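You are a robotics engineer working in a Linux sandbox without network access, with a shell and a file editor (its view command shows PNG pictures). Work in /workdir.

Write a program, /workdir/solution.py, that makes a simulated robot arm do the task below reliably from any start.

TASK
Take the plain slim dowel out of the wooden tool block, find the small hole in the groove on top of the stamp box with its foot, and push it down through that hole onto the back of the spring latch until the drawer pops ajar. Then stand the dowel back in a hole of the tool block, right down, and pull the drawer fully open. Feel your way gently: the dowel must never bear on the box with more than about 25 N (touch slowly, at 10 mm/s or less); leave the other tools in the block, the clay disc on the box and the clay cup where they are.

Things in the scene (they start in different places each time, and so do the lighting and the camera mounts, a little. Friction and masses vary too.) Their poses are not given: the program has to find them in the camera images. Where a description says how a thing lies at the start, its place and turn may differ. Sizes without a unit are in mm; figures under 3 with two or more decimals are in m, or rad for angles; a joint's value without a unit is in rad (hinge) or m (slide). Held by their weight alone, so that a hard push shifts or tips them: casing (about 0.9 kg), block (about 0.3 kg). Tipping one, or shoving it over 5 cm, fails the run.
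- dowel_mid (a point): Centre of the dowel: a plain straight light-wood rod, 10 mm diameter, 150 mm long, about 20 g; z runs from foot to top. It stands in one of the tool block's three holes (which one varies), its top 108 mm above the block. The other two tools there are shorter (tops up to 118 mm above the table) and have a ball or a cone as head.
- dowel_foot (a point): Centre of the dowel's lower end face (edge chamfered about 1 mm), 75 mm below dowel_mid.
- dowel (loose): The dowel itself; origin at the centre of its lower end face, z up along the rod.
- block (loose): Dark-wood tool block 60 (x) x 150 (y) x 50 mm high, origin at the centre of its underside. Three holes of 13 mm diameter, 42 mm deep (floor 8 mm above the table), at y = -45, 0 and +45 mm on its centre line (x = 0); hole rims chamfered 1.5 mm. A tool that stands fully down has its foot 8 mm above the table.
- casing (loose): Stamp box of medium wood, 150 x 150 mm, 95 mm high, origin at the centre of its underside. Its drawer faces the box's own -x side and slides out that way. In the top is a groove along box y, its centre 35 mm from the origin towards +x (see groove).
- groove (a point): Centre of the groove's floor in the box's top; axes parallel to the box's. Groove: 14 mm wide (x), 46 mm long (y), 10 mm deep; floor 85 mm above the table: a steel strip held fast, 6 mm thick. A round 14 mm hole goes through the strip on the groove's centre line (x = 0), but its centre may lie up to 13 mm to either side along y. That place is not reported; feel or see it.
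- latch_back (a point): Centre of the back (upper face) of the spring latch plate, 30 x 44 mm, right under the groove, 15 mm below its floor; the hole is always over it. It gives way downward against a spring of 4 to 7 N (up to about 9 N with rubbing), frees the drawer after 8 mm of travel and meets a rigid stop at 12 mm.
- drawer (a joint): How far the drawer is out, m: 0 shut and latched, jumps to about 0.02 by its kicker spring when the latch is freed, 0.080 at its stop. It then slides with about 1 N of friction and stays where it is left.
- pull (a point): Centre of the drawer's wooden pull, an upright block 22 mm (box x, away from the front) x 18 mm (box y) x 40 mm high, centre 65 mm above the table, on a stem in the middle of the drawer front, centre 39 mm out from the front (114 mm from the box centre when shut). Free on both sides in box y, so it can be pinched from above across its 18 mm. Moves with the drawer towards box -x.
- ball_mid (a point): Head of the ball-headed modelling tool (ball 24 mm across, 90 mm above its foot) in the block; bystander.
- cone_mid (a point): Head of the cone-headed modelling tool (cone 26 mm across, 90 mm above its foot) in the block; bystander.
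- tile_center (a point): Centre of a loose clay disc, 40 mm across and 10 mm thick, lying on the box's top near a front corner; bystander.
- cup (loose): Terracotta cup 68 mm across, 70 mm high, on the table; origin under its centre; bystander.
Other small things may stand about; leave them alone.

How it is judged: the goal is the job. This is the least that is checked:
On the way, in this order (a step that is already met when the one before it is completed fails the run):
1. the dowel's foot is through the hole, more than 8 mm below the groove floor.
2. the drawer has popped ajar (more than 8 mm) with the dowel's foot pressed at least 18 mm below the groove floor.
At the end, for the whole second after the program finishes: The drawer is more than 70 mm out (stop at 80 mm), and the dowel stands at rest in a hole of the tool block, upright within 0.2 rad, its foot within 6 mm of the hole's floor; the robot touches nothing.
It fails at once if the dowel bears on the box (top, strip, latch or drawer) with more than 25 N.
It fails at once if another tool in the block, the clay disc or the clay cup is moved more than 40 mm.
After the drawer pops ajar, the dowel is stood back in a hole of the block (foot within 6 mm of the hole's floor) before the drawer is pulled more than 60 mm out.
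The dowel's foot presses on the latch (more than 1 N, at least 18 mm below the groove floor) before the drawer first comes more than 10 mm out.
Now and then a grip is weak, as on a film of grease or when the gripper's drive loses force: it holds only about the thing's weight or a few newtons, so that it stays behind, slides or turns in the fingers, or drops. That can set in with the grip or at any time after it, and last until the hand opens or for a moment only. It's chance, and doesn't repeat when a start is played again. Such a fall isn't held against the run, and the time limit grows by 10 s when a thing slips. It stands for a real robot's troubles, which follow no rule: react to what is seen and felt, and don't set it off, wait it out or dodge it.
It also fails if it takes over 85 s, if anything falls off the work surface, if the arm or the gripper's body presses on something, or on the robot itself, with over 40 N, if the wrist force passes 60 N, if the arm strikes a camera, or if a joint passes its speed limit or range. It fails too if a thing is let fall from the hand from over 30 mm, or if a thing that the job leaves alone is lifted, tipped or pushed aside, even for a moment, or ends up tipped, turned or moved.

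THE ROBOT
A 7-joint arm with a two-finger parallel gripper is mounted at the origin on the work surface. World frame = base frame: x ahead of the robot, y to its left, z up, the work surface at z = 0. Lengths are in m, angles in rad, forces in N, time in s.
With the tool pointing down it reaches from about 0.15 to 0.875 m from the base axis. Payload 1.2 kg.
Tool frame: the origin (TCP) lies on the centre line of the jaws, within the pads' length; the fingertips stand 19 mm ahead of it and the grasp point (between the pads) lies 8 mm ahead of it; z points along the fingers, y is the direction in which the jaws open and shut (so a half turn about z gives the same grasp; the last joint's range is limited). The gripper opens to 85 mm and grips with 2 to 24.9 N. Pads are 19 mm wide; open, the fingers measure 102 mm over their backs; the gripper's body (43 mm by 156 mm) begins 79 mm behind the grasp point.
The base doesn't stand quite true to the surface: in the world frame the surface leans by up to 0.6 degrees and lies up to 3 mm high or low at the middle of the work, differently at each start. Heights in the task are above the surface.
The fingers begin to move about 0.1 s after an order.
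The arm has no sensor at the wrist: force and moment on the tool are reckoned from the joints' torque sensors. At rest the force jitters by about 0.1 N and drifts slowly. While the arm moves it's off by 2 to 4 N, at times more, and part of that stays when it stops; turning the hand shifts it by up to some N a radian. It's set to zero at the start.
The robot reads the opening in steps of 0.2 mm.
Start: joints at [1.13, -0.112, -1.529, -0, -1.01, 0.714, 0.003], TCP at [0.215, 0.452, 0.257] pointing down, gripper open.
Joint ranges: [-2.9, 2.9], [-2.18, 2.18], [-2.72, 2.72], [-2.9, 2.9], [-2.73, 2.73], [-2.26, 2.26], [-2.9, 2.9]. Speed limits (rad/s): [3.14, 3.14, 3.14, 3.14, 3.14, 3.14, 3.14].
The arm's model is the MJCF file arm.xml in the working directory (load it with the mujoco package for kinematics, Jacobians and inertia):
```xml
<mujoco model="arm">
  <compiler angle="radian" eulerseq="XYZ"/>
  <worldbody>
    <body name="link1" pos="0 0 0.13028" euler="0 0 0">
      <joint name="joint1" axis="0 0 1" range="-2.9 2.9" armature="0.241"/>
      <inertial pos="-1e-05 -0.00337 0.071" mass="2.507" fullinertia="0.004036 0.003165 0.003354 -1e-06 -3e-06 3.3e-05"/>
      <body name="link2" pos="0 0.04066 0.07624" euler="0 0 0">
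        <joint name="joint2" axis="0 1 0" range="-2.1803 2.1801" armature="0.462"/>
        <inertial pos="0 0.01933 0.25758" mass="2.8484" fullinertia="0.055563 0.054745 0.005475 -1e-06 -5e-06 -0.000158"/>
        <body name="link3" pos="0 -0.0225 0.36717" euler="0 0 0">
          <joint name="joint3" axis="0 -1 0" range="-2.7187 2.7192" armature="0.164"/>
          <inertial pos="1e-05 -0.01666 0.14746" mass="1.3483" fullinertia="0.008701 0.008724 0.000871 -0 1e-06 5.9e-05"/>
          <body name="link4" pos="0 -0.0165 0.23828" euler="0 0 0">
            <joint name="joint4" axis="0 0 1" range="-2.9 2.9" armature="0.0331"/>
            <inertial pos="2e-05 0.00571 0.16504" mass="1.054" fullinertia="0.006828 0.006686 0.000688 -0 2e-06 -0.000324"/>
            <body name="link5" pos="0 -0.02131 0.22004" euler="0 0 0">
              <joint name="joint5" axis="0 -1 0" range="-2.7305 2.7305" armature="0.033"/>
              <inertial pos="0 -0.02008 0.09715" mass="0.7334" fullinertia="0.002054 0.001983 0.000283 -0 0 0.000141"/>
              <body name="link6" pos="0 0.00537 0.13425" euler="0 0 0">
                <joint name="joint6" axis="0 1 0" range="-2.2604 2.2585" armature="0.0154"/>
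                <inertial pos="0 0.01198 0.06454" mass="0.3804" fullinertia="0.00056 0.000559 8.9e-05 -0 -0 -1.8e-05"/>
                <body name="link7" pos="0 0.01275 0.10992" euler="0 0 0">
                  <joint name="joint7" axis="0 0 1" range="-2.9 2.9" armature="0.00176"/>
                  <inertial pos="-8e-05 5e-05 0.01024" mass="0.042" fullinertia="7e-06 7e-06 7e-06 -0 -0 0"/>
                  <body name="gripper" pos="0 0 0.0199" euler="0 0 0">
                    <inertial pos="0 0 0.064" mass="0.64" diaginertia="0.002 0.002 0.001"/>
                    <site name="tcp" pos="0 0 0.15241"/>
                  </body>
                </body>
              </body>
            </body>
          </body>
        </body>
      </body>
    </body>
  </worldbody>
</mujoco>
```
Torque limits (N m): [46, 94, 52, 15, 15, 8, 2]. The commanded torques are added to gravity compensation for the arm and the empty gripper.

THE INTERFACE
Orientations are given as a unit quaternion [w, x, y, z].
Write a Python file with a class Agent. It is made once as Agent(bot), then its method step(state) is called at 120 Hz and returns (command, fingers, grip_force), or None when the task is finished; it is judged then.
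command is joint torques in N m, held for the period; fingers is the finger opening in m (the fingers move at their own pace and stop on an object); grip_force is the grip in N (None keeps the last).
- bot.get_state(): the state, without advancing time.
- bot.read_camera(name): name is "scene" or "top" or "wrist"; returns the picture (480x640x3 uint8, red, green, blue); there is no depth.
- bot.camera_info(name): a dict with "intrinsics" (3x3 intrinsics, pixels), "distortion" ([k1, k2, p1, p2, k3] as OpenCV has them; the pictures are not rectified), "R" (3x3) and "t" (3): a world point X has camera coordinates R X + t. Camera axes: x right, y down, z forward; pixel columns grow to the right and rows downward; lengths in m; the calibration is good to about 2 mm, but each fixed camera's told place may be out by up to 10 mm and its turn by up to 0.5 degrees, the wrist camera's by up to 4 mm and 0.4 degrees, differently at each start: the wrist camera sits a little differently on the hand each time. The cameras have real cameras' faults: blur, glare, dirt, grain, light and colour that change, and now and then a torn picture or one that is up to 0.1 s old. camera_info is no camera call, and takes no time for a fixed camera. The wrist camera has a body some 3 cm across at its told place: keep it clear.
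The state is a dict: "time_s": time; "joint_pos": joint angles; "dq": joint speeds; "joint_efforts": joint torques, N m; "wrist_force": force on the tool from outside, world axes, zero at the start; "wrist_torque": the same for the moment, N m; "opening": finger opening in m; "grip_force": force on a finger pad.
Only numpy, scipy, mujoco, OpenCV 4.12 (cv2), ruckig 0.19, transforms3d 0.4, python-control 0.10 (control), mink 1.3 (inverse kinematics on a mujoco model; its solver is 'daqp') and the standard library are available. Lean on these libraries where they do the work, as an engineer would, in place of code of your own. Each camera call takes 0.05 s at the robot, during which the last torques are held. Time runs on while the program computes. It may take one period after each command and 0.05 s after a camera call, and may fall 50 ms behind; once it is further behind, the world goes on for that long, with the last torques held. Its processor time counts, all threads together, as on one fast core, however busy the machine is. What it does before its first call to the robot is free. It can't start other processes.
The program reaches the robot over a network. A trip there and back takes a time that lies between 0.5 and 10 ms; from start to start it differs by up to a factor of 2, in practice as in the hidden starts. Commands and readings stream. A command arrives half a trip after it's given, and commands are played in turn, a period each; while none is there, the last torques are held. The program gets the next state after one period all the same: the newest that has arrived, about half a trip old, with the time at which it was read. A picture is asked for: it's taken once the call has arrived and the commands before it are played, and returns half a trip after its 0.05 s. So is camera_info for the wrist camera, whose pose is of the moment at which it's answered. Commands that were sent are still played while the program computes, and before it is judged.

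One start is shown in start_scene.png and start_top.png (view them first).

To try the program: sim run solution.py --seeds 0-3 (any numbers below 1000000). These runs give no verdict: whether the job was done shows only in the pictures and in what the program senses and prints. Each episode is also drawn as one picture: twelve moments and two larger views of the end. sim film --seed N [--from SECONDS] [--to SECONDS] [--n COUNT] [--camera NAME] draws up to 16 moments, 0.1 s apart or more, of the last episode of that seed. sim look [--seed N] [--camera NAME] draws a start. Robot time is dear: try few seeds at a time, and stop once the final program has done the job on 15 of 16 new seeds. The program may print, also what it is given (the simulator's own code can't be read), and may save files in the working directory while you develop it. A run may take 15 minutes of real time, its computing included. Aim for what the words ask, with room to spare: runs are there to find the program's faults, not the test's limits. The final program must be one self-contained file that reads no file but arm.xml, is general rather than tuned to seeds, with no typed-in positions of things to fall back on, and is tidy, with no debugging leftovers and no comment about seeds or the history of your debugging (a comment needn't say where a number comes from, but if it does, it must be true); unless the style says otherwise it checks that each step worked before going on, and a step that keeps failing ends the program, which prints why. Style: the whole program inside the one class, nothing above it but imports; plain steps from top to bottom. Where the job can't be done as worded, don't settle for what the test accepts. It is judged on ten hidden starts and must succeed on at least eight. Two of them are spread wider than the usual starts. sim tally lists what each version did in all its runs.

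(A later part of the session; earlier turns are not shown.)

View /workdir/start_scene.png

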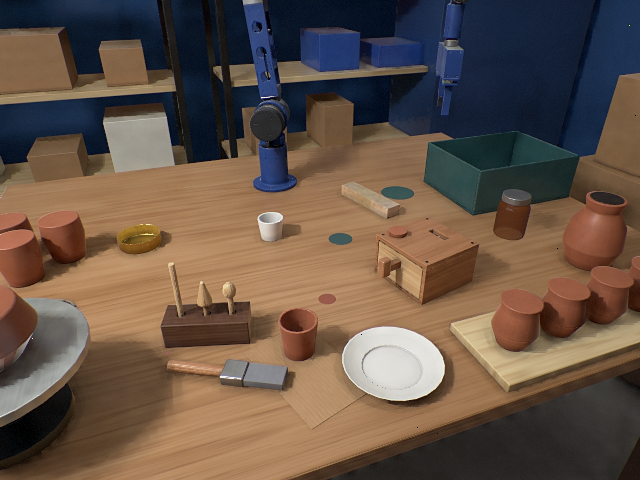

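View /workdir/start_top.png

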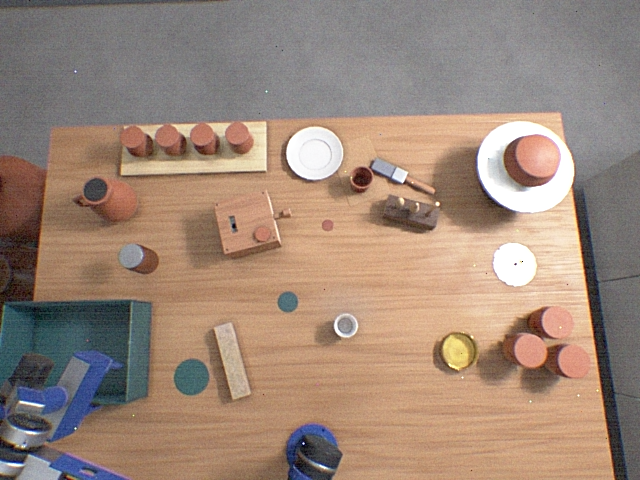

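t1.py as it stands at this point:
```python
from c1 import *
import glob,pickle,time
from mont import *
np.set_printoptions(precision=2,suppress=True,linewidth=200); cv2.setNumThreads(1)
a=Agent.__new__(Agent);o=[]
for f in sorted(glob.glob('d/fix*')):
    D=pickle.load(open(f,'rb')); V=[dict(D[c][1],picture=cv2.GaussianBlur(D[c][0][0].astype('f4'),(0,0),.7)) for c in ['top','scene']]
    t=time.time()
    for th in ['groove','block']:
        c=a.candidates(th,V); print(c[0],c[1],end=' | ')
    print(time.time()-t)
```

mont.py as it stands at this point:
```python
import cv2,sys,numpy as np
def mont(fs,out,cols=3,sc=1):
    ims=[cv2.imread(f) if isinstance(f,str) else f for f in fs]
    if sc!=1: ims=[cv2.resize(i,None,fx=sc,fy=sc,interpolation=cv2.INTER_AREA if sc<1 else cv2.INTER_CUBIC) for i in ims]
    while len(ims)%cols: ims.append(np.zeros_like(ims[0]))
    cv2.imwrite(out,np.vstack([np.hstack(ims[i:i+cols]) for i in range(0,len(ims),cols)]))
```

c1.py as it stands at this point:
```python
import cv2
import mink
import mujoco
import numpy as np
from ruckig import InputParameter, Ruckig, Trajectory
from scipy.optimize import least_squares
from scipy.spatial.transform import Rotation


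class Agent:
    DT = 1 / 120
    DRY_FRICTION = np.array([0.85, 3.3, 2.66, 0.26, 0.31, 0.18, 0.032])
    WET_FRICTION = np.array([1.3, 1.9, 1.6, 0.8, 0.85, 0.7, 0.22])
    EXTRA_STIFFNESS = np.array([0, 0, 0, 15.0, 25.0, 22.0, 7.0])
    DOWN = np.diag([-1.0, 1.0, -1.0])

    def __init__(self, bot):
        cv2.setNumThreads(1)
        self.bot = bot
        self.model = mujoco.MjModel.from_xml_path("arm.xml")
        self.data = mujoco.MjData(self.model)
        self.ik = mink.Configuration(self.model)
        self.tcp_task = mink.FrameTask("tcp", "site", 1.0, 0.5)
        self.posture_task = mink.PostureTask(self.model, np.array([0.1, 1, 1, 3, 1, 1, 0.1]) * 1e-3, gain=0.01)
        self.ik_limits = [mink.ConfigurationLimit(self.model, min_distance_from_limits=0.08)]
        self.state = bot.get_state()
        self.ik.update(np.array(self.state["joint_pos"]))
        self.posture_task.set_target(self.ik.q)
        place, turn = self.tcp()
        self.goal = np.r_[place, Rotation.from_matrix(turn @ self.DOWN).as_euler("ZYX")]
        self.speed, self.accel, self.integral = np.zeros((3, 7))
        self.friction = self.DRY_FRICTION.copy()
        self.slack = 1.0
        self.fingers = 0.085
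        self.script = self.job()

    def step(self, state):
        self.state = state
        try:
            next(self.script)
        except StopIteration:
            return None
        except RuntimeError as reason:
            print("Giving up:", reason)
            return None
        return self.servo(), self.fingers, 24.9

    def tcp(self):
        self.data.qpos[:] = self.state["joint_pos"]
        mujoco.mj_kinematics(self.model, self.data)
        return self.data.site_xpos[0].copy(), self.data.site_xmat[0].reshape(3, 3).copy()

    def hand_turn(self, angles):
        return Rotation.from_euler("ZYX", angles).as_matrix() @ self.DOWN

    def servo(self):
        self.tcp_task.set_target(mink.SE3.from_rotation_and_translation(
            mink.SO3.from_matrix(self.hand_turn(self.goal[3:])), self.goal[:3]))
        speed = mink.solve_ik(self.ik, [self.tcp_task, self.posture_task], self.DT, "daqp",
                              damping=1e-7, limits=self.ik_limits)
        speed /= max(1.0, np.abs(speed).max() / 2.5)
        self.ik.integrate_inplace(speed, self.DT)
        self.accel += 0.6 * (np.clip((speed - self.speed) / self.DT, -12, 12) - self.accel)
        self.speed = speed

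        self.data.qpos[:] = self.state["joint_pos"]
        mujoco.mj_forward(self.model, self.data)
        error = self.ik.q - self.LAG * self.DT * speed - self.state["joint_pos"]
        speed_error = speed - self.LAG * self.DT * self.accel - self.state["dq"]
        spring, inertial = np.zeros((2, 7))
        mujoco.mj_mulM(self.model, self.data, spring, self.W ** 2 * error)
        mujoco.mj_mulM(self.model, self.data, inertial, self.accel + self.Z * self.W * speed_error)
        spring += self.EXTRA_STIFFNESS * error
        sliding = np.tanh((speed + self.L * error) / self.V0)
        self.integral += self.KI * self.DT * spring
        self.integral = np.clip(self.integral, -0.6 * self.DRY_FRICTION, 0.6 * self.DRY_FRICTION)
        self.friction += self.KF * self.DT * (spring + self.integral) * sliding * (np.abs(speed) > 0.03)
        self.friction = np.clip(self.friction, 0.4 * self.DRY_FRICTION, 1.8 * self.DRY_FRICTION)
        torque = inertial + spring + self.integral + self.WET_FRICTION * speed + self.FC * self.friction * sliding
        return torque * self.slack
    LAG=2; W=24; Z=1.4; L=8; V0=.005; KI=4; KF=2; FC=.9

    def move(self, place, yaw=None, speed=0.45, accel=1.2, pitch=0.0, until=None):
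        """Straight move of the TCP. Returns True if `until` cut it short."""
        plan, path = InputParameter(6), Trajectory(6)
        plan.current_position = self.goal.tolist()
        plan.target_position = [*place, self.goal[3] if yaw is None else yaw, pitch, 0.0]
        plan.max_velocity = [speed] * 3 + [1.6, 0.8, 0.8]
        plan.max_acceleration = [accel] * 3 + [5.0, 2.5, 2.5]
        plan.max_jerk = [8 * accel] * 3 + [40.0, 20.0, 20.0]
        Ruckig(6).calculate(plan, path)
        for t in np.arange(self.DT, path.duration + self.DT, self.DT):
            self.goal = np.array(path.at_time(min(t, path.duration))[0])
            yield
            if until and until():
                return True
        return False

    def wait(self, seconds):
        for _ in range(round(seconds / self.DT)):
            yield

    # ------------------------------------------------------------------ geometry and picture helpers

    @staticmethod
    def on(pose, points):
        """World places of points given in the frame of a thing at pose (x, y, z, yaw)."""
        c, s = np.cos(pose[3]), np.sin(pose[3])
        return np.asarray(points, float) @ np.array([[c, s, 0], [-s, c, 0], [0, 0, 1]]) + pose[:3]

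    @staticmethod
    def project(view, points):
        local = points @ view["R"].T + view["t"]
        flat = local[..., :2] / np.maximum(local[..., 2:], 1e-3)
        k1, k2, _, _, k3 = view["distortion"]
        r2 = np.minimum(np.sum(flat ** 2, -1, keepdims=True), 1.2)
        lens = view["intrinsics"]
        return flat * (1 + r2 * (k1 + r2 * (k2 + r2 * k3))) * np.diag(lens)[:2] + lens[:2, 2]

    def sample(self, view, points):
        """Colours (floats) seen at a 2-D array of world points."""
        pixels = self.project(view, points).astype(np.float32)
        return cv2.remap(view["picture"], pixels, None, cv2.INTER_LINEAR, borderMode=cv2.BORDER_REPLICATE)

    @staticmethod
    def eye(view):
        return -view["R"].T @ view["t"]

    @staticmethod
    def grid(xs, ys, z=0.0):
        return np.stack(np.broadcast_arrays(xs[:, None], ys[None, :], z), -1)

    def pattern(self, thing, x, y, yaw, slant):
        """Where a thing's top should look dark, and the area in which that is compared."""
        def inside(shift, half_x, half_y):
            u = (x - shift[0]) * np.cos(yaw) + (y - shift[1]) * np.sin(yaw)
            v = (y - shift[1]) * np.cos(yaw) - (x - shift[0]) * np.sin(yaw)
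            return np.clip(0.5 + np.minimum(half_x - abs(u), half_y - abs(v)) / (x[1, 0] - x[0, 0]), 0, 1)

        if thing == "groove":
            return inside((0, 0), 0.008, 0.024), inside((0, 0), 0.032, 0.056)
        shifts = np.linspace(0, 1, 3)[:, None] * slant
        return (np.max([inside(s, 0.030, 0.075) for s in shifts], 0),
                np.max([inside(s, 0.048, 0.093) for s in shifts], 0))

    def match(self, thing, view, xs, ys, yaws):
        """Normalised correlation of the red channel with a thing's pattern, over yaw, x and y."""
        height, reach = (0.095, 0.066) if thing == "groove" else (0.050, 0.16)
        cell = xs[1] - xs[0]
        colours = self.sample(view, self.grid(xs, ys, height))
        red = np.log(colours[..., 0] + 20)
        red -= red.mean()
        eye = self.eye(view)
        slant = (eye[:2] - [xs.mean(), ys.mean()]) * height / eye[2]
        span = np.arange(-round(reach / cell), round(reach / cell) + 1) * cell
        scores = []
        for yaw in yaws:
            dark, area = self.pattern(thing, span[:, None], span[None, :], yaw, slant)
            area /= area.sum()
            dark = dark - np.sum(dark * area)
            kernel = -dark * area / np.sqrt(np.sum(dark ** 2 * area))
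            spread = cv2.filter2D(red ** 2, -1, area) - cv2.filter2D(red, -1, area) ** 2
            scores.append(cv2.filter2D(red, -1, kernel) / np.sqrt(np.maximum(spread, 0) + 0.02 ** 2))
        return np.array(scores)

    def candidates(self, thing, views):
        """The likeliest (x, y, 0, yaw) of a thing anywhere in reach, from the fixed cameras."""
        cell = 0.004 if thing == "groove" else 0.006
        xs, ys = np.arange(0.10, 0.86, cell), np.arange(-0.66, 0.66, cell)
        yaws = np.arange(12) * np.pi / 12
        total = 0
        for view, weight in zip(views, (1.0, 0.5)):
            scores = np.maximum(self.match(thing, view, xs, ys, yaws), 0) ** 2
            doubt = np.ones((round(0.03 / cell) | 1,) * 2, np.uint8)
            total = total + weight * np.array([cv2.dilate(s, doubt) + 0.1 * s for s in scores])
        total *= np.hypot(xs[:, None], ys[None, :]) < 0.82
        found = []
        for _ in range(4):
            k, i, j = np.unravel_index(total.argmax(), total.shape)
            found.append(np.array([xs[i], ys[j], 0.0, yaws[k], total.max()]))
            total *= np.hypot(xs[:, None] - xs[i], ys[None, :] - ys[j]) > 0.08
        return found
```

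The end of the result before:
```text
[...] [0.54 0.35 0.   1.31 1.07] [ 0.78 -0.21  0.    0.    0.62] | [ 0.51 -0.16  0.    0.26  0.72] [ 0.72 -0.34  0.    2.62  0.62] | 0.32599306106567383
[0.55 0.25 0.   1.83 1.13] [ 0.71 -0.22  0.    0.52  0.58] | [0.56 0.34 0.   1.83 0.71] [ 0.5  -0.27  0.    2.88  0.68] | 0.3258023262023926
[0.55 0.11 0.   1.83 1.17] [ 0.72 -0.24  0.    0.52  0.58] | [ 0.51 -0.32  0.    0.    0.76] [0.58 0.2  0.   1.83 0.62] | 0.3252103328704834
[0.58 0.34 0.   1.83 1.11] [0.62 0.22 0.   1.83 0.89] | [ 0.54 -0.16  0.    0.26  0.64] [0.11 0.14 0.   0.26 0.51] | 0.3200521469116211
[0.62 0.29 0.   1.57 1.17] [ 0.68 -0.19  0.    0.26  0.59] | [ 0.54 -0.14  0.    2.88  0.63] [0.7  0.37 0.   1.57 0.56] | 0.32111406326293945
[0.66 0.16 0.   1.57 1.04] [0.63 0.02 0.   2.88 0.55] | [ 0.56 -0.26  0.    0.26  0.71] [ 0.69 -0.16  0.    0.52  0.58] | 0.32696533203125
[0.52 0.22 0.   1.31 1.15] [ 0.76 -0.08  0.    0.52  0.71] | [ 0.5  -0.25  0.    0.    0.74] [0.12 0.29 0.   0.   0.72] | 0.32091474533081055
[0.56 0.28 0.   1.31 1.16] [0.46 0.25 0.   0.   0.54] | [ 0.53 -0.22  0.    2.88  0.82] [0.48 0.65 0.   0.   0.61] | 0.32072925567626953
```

```bash
cd /workdir; python - <<'E'
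s=open('vis.txt').read()
i=s.index('    def pattern(');j=s.index('    def candidates')
s=s[:i]+'''    def pattern(self, thing, x, y, yaw, slant):
        """Where a thing should look dark from above, and the areas in which that is compared."""
        def inside(shift, half_x, half_y):
            u = (x - shift[0]) * np.cos(yaw) + (y - shift[1]) * np.sin(yaw)
            v = (y - shift[1]) * np.cos(yaw) - (x - shift[0]) * np.sin(yaw)
            return np.clip(0.5 + np.minimum(half_x - abs(u), half_y - abs(v)) / (x[1, 0] - x[0, 0]), 0, 1)

        if thing == "groove":
            return inside((0, 0), 0.008, 0.024), [inside((0, 0), 0.032, 0.056)]
        shifts = np.linspace(0, 1, 3)[:, None] * slant
        dark, near, core = (np.max([inside(s, 0.030 + m, 0.075 + m) for s in shifts], 0) for m in (0, 0.016, -0.016))
        for slot in (-0.045, 0.0, 0.045):
            head = slot * np.array([-np.sin(yaw), np.cos(yaw)]) * 1.05 - slant
            dark = dark * (1 - 0.7 * inside(head, 0.010, 0.010))
        across, along = x * np.cos(yaw) + y * np.sin(yaw), y * np.cos(yaw) - x * np.sin(yaw)
        middle = self.on([0, 0, 0, -yaw], [*slant / 2, 0])
        across, along = across - middle[0], along - middle[1]
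        rim = near - core
        return dark, [near, rim * (across > 0) * (abs(along) < 0.07), rim * (across < 0) * (abs(along) < 0.07),
                      rim * (along > 0.05) * (abs(across) < 0.035), rim * (along < -0.05) * (abs(across) < 0.035)]

    def match(self, thing, view, xs, ys, yaws):
        """Normalised correlation of the red channel with a thing's pattern, over yaw, x and y."""
        height, reach = (0.095, 0.066) if thing == "groove" else (0.050, 0.14)
        cell = xs[1] - xs[0]
        colours = self.sample(view, self.grid(xs, ys, height))
        red = np.log(colours[..., 0] + 20)
        red -= red.mean()
        eye = self.eye(view)
        slant = (eye[:2] - [xs.mean(), ys.mean()]) * height / eye[2]
        span = np.arange(-round(reach / cell), round(reach / cell) + 1) * cell
        scores = []
        for yaw in yaws:
            dark, areas = self.pattern(thing, span[:, None], span[None, :], yaw, slant)
            parts = []
            for area in areas:
                area = area / area.sum()
                kernel = np.sum(dark * area) - dark
                kernel *= area / np.sqrt(np.sum(kernel ** 2 * area) + 1e-6)
                spread = cv2.filter2D(red ** 2, -1, area) - cv2.filter2D(red, -1, area) ** 2
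                parts.append(cv2.filter2D(red, -1, kernel) / np.sqrt(np.maximum(spread, 0) + 0.03 ** 2))
            scores.append((parts[0] + np.min(parts, 0)) / 2)
        return np.array(scores)

'''+s[j:]
open('vis.txt','w').write(s)
E
cat ctl.txt vis.txt > c1.py; python t1.py | cut -d'|' -f2-
```

```text
 [ 0.47 -0.16  0.    0.    0.51] [ 0.71 -0.17  0.    1.83  0.33] | 0.6578497886657715
 [ 0.43 -0.21  0.    0.26  0.42] [ 0.71 -0.14  0.    0.    0.36] | 0.6514039039611816
 [ 0.34 -0.56  0.    0.    0.41] [ 0.74 -0.15  0.    0.    0.35] | 0.6383793354034424
 [ 0.45 -0.32  0.    2.88  0.42] [0.49 0.65 0.   0.   0.39] | 0.6424181461334229
 [ 0.54 -0.18  0.    0.26  0.32] [ 0.22 -0.5   0.    1.31  0.25] | 0.6387486457824707
 [ 0.44 -0.25  0.    0.26  0.57] [ 0.71 -0.17  0.    0.    0.47] | 0.638669490814209
 [ 0.52 -0.16  0.    0.26  0.5 ] [ 0.68 -0.13  0.    0.26  0.36] | 0.6351041793823242
 [ 0.64 -0.18  0.    0.    0.47] [0.38 0.02 0.   2.88 0.33] | 0.6333138942718506
 [ 0.66 -0.19  0.    0.26  0.48] [ 0.51 -0.2   0.    2.88  0.43] | 0.6200146675109863
 [ 0.6  -0.22  0.    0.26  0.46] [0.51 0.64 0.   0.   0.28] | 0.614666223526001
 [ 0.43 -0.37  0.    2.88  0.49] [ 0.71 -0.17  0.    0.    0.37] | 0.6156206130981445
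 [ 0.69 -0.16  0.    2.88  0.37] [ 0.52 -0.32  0.    0.52  0.27] | 0.6152894496917725
 [ 0.51 -0.16  0.    0.26  0.49] [ 0.37 -0.59  0.    1.83  0.33] | 0.6181249618530273
 [0.57 0.34 0.   1.83 0.47] [ 0.48 -0.28  0.    2.88  0.46] | 0.6266958713531494
 [ 0.5  -0.33  0.    0.    0.58] [0.57 0.2  0.   1.83 0.38] | 0.6261513233184814
 [ 0.54 -0.17  0.    0.26  0.52] [ 0.73 -0.12  0.    2.36  0.27] | 0.6278674602508545
 [ 0.53 -0.14  0.    2.88  0.43] [0.69 0.38 0.   1.57 0.36] | 0.6278872489929199
 [0.63 0.26 0.   1.31 0.39] [ 0.69 -0.16  0.    0.52  0.34] | 0.6384177207946777
 [0.11 0.26 0.   0.   0.44] [ 0.5  -0.27  0.    0.    0.43] | 0.6307320594787598
 [ 0.53 -0.22  0.    0.    0.51] [0.56 0.39 0.   1.31 0.38] | 0.6343791484832764
```

```bash
cd /workdir; python - <<'E'
s=open('vis.txt').read()
i=s.index('    def pattern(')
s=s[:i]+'''    @staticmethod
    def poses_near(pose, reach, step, yaws):
        """A lattice of poses (x, y, z, yaw) about a place."""
        span = np.arange(-reach, reach + step / 2, step)
        return np.stack(np.meshgrid(pose[0] + span, pose[1] + span, pose[2], yaws), -1).reshape(-1, 4)

    def brightness(self, view, poses, points):
        """Log red level at a thing's points (columns) for each of many poses (rows)."""
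        c, s = np.cos(poses[:, 3:]), np.sin(poses[:, 3:])
        x, y, z = np.asarray(points).T
        world = np.stack([poses[:, :1] + c * x - s * y, poses[:, 1:2] + s * x + c * y, poses[:, 2:3] + z], -1)
        return np.log(self.sample(view, world)[..., 0] + 20)

    def dark_bars(self, views, height, half_size, rim, cell, count):
        """The places in reach that best look like a dark rectangle in a lighter rim."""
        xs, ys = np.arange(0.10, 0.88, cell), np.arange(-0.70, 0.70, cell)
        yaws = np.arange(12) * np.pi / 12
        reach = round(np.hypot(*np.add(half_size, rim)) / cell)
        span = np.arange(-reach, reach + 1) * cell
        total = 0
        for view, weight in zip(views, (1.0, 0.5)):
            red = np.log(self.sample(view, self.grid(xs, ys, height))[..., 0] + 20)
            red -= red.mean()
            scores = []
            for yaw in yaws:
                outside = np.max(abs(self.on([0, 0, 0, -yaw], self.grid(span, span))[..., :2]) - half_size, -1)
                area = (outside < rim) / np.sum(outside < rim)
                light = np.clip(0.5 + outside / cell, 0, 1)
                light -= np.sum(light * area)
                kernel = light * area / np.sqrt(np.sum(light ** 2 * area))
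                spread = cv2.filter2D(red ** 2, -1, area) - cv2.filter2D(red, -1, area) ** 2
                score = np.maximum(cv2.filter2D(red, -1, kernel), 0) ** 2 / (abs(spread) + 0.02 ** 2)
                scores.append(cv2.dilate(score, np.ones((round(0.024 / cell) | 1,) * 2)) + 0.2 * score)
            total = total + weight * np.array(scores)
        total *= np.hypot(xs[:, None], ys) < 0.85
        found = []
        for _ in range(count):
            k, i, j = np.unravel_index(total.argmax(), total.shape)
            found.append(np.array([xs[i], ys[j], 0.0, yaws[k]]))
            total *= np.hypot(xs[:, None] - xs[i], ys - ys[j]) > 0.07
        return found

    def block_outline(self, view, pose):
        """Points on the block's outline as the view sees it, with their outward normals."""
        eye = self.on([0, 0, 0, -pose[3]], self.eye(view) - pose[:3])
        points, normals = [], []
        for axis, sign in ((0, 1), (0, -1), (1, 1), (1, -1)):
            half = (0.030, 0.075)
            for share in np.linspace(-0.8, 0.8, 8):
                point = np.array([0, 0, 0.0 if sign * eye[axis] > half[axis] else 0.050])
                point[axis], point[1 - axis] = sign * half[axis], share * half[1 - axis]
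                points.append(point)
                normals.append(sign * np.eye(3)[axis])
        return np.array(points), np.array(normals)

    def best_block(self, view, guess, reach, step):
        """The pose near a guess that looks most like a dark block with three light tools, and its score."""
        best = (-1.0, guess)
        tools = np.array([[0, y, z] for y in self.SLOTS for z in (0.060, 0.075, 0.098)])
        for turn in np.arange(-3, 4) * 0.1:
            poses = self.poses_near(guess, reach, step, guess[3] + turn)
            points, normals = self.block_outline(view, poses[len(poses) // 2])
            gap = normals * 1.2 * step
            inner, outer = self.brightness(view, poses, points - gap), self.brightness(view, poses, points + gap)
            sides = np.tanh((outer - inner) / 0.3).reshape(-1, 4, 8).mean(2)
            light = np.tanh((self.brightness(view, poses, tools) - np.median(inner, 1)[:, None]) / 0.3)
            score = (sides.mean(1) + sides.min(1) + light.mean(1)) / 3 - 0.5 * inner.std(1)
            best = max(best, (score.max(), poses[score.argmax()]), key=lambda b: b[0])
        return best
    SLOTS=(-.045,0,.045)
'''
open('vis.txt','w').write(s)
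E
cat ctl.txt vis.txt > c1.py
cat > t1.py <<'E'
from c1 import *
import glob,pickle,time
np.set_printoptions(precision=2,suppress=True,linewidth=200); cv2.setNumThreads(1)
a=Agent.__new__(Agent);o=[]
for f in sorted(glob.glob('d/fix*')):
    D=pickle.load(open(f,'rb')); V=[dict(D[c][1],picture=cv2.GaussianBlur(D[c][0][0].astype('f4'),(0,0),.7)) for c in ['top','scene']]
    t=time.time()
    g=a.dark_bars(V,.095,(.008,.024),.026,.004,2)
    c=a.dark_bars(V,.035,(.035,.075),.018,.008,10)
    r=[]
    for n,p in enumerate(c):
        b=[a.best_block(v,p,.035,.005) for v in V]; r.append((max(b[0][0],0)+max(b[1][0],0),n,b[0][0],b[1][0],*b[0][1][[0,1,3]],*b[1][1][[0,1,3]]))
    r.sort(reverse=True); print(g[0],np.array(r[0]),np.array(r[1][:6]),round(time.time()-t,2))
E
python t1.py
```

```text
[0.46 0.36 0.   1.83] [ 0.68  1.    0.2   0.48  0.47 -0.14  0.    0.45 -0.17  0.  ] [ 0.33  2.    0.25  0.08  0.35 -0.63] 0.45
[0.42 0.24 0.   1.57] [ 0.61  8.    0.13  0.48  0.44 -0.24  0.56  0.44 -0.23  0.16] [ 0.51  4.    0.21  0.3   0.28 -0.59] 0.44
[0.64 0.29 0.   1.31] [ 0.92  4.    0.3   0.62  0.64 -0.23  2.98  0.64 -0.22  2.98] [ 0.42  1.    0.23  0.19  0.77 -0.15] 0.43
[0.5  0.21 0.   1.31] [ 0.99  3.    0.19  0.8   0.47 -0.33  0.1   0.44 -0.36  0.  ] [ 0.44  8.    0.22  0.22  0.29 -0.57] 0.44
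[0.6  0.28 0.   1.57] [ 0.67  7.    0.23  0.44  0.54 -0.19  0.26  0.57 -0.19  0.16] [ 0.49  0.    0.17  0.32  0.58 -0.14] 0.45
[0.54 0.2  0.   1.31] [ 0.88  1.    0.28  0.6   0.43 -0.25  0.36  0.42 -0.27  0.26] [ 0.51  2.    0.26  0.25  0.43 -0.25] 0.44
[0.51 0.32 0.   1.31] [ 1.02  0.    0.34  0.68  0.53 -0.18  0.36  0.52 -0.17  0.26] [ 0.38  4.    0.07  0.31  0.21 -0.58] 0.45
[0.58 0.35 0.   1.83] [ 0.61  9.    0.27  0.34  0.64 -0.21  0.22  0.64 -0.2   0.42] [ 0.52  0.    0.22  0.3   0.33 -0.63] 0.44
[0.56 0.33 0.   1.83] [ 0.74  1.    0.3   0.44  0.49 -0.23  2.88  0.53 -0.23  2.98] [ 0.24  2.    0.07  0.17  0.22 -0.52] 0.45
[0.64 0.24 0.   1.31] [ 0.9   1.    0.42  0.48  0.6  -0.24  0.16  0.59 -0.23  0.06] [ 0.47  5.    0.2   0.27  0.32 -0.63] 0.44
[0.48 0.14 0.   1.31] [ 0.78  0.    0.2   0.58  0.43 -0.39  2.58  0.44 -0.39  2.88] [ 0.58  9.    0.25  0.33  0.28 -0.59] 0.45
[0.47 0.18 0.   1.31] [ 0.48  0.    0.15  0.34  0.73 -0.17  3.08  0.7  -0.18  2.58] [ 0.34  5.    0.05  0.3   0.49 -0.32] 0.44
[0.54 0.34 0.   1.31] [ 0.61  1.    0.22  0.39  0.49 -0.19  0.16  0.49 -0.16  0.26] [ 0.4   0.    0.17  0.23  0.39 -0.63] 0.45
[0.55 0.25 0.   1.83] [ 0.68  1.    0.28  0.4   0.5  -0.26  2.88  0.49 -0.28  2.88] [ 0.62  8.    0.16  0.46  0.5  -0.31] 0.45
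[0.55 0.11 0.   1.83] [ 1.    1.    0.44  0.56  0.5  -0.32  0.    0.5  -0.36  0.1 ] [ 0.58  7.    0.26  0.32  0.31 -0.63] 0.46
[0.58 0.34 0.   1.83] [ 0.84  0.    0.25  0.59  0.54 -0.18  0.32  0.55 -0.19  0.32] [ 0.48  2.    0.21  0.27  0.34 -0.64] 0.45
[0.62 0.29 0.   1.57] [ 0.79  5.    0.29  0.5   0.54 -0.14  2.68  0.54 -0.16  2.78] [ 0.52  1.    0.28  0.24  0.32 -0.65] 0.45
[0.66 0.16 0.   1.57] [ 0.42  5.    0.23  0.19  0.6   0.17 -0.2   0.59  0.14 -0.2 ] [ 0.35  3.    0.15  0.2   0.23 -0.53] 0.43
[0.52 0.22 0.   1.31] [ 0.44  4.    0.13  0.31  0.54 -0.24 -0.1   0.51 -0.27 -0.3 ] [ 0.44  3.    0.2   0.24  0.33 -0.6 ] 0.44
[0.55 0.28 0.   1.31] [ 0.57  1.    0.22  0.35  0.54 -0.24  2.88  0.52 -0.24  2.88] [ 0.45  9.    0.14  0.31  0.23 -0.57] 0.44
```

```bash
cd /workdir; cat > t2.py <<'E'
from c1 import *
import glob,pickle,time
from mont import *
a=Agent.__new__(Agent);o=[]
G={1:(.43,-.23,.26),3:(.45,-.35,0),7:(.64,-.2,0),10:(.44,-.38,-.2),17:(.56,-.29,.26),18:(.5,-.27,0)}
for k,g in G.items():
    D=pickle.load(open(sorted(glob.glob('d/fix*'))[k],'rb')); V=[dict(D[c][1],picture=cv2.GaussianBlur(D[c][0][0].astype('f4'),(0,0),.7)) for c in ['top','scene']]
    for v in V:
        s,p=a.best_block(v,np.array([g[0],g[1],0,g[2]]),.035,.005); u=a.project(v,a.on(p,np.r_[a.block_outline(v,p)[0],[[0,y,z] for y in a.SLOTS for z in (.06,.075,.098)]]))
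        c=u.mean(0).astype(int)-60; im=cv2.resize(v['picture'][c[1]:c[1]+120,c[0]:c[0]+120,::-1].astype('u1'),None,fx=4,fy=4)
        for w in u: cv2.circle(im,tuple(((w-c+.5)*4).astype(int)),2,(0,255,0),-1)
        cv2.putText(im,'%.2f'%s,(5,25),0,1,(255,255,255)); o.append(im)
mont(o,'a.png',4,.8)
E
python t2.py
```

View /workdir/a.png

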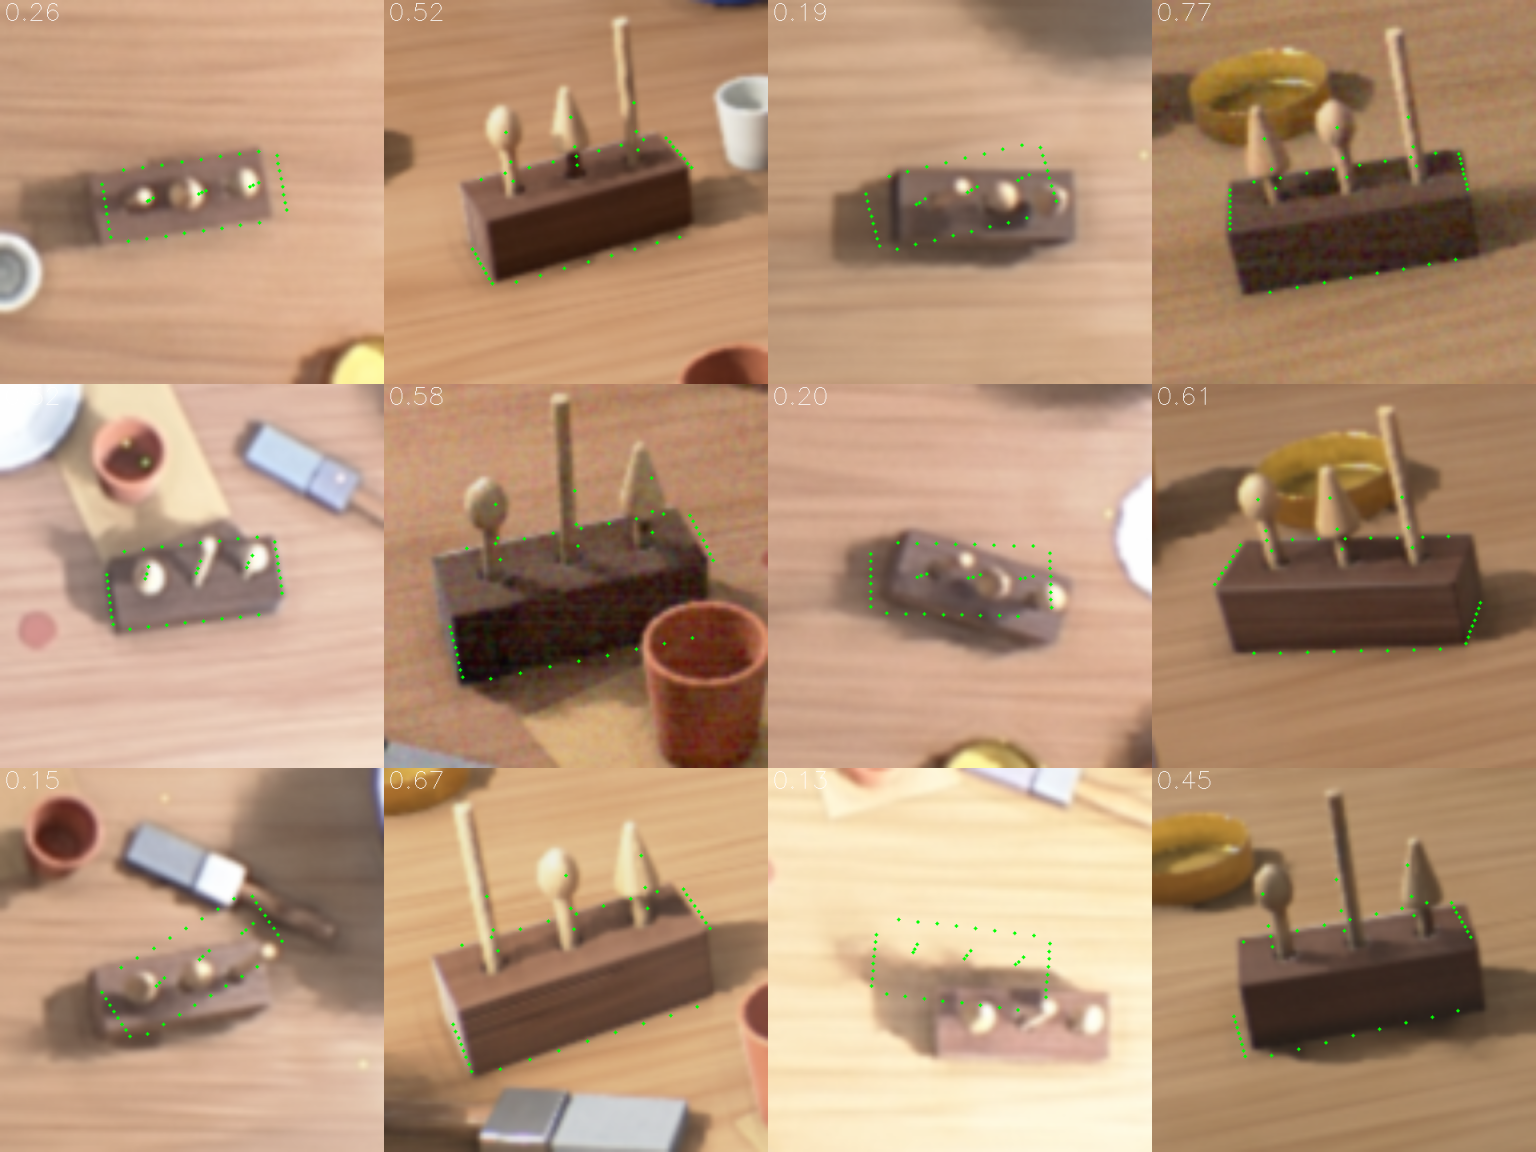

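```bash
cd /workdir; python - <<'E'
s=open('vis.txt').read()
s=s.replace('np.log(self.sample(view, world)[..., 0] + 20)','self.woodiness(self.sample(view, world))').replace('np.log(self.sample(view, self.grid(xs, ys, height))[..., 0] + 20)','self.woodiness(self.sample(view, self.grid(xs, ys, height)))')
s=s.replace('''    @staticmethod
    def eye(''','''    @staticmethod
    def woodiness(colours):
        """High for light wood, even in shade; low for dark wood and steel."""
        return np.log(np.maximum(colours @ np.float32([0.2, 0.8, -0.75]), 0) + 10)

    @staticmethod
    def eye(''')
s=s.replace("(sides.mean(1) + sides.min(1) + light.mean(1)) / 3 - 0.5 * inner.std(1)","(2 * sides.mean(1) + sides.min(1) + light.mean(1)) / 4 - 0.5 * np.median(abs(inner - np.median(inner, 1)[:, None]), 1)").replace("(0.060, 0.075, 0.098)","(0.075, 0.090, 0.105)")
open('vis.txt','w').write(s)
E
cat ctl.txt vis.txt > c1.py; python t1.py
```

```text
[0.46 0.36 0.   1.83] [ 1.48  1.    0.74  0.74  0.42 -0.16  0.    0.44 -0.18  0.  ] [ 0.54  6.    0.29  0.24  0.35 -0.63] 0.46
[0.42 0.24 0.   1.57] [ 1.14  0.    0.39  0.75  0.42 -0.23  0.16  0.44 -0.23  0.16] [ 0.7   1.    0.27  0.43  0.27 -0.59] 0.45
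[0.64 0.29 0.   1.31] [ 1.17  1.    0.46  0.71  0.64 -0.22  2.98  0.64 -0.22  2.98] [ 0.68  0.    0.28  0.4   0.76 -0.37] 0.45
[0.5  0.21 0.   1.31] [ 1.28  2.    0.4   0.89  0.46 -0.35 -0.1   0.44 -0.36  0.  ] [ 0.7   8.    0.33  0.37  0.28 -0.59] 0.45
[0.6  0.28 0.   1.57] [ 0.89  0.    0.28  0.61  0.57 -0.19 -0.1   0.57 -0.19  0.1 ] [ 0.71  7.    0.23  0.48  0.55 -0.6 ] 0.44
[0.54 0.2  0.   1.31] [ 1.19  0.    0.45  0.73  0.44 -0.28  0.26  0.42 -0.28  0.26] [ 0.67  4.    0.37  0.3   0.43 -0.24] 0.43
[0.51 0.32 0.   1.31] [ 1.46  0.    0.6   0.86  0.53 -0.18  0.26  0.52 -0.17  0.26] [ 0.6   9.    0.24  0.36  0.29 -0.58] 0.43
[0.58 0.35 0.   1.83] [ 1.36  4.    0.65  0.71  0.64 -0.2   0.    0.64 -0.21  0.  ] [0.82 0.   0.28 0.54 0.38 0.01] 0.43
[0.56 0.33 0.   1.83] [ 1.07  2.    0.44  0.64  0.52 -0.23  2.78  0.54 -0.23  2.88] [ 0.52  6.    0.2   0.32  0.18 -0.63] 0.42
[0.64 0.24 0.   1.31] [ 1.31  0.    0.68  0.63  0.6  -0.24  0.16  0.59 -0.25  0.16] [ 0.49  8.    0.49 -0.18  0.21  0.6 ] 0.44
[0.48 0.14 0.   1.31] [ 1.03  0.    0.3   0.72  0.43 -0.39  2.58  0.44 -0.39  2.88] [ 0.76  9.    0.29  0.47  0.28 -0.58] 0.43
[0.47 0.18 0.   1.31] [ 0.59  2.    0.09  0.5   0.49 -0.32  0.26  0.53 -0.35  0.26] [ 0.47  5.    0.47 -0.19  0.18  0.6 ] 0.43
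[0.54 0.34 0.   1.31] [ 0.89  2.    0.33  0.56  0.49 -0.19  0.36  0.5  -0.18  0.36] [ 0.65  0.    0.26  0.39  0.29 -0.53] 0.42
[0.55 0.25 0.   1.83] [ 0.94  1.    0.37  0.57  0.5  -0.26  2.88  0.49 -0.29  2.78] [0.76 2.   0.34 0.42 0.4  0.02] 0.43
[0.55 0.11 0.   1.83] [ 1.23  1.    0.54  0.69  0.5  -0.32  0.    0.5  -0.36  0.  ] [ 0.67  9.    0.31  0.36  0.31 -0.64] 0.42
[0.58 0.34 0.   1.83] [ 1.3   0.    0.57  0.73  0.54 -0.18  0.36  0.55 -0.19  0.26] [ 0.72  8.    0.32  0.4   0.33 -0.63] 0.43
[0.62 0.29 0.   1.57] [ 1.07  8.    0.41  0.66  0.54 -0.14  2.68  0.54 -0.16  2.78] [ 0.75  3.    0.37  0.38  0.32 -0.65] 0.44
[0.66 0.16 0.   1.57] [ 0.57  0.    0.22  0.35  0.56 -0.3   0.16  0.58 -0.29  0.16] [ 0.4   2.    0.21  0.19  0.23 -0.53] 0.43
[0.52 0.22 0.   1.31] [ 1.    0.    0.32  0.68  0.48 -0.29 -0.1   0.5  -0.3   0.1 ] [ 0.56  8.    0.23  0.33  0.26 -0.54] 0.44
[0.55 0.28 0.   1.31] [ 1.4   1.    0.52  0.88  0.54 -0.24  2.98  0.52 -0.25  2.98] [ 0.8   5.    0.35  0.45  0.55 -0.2 ] 0.44
```

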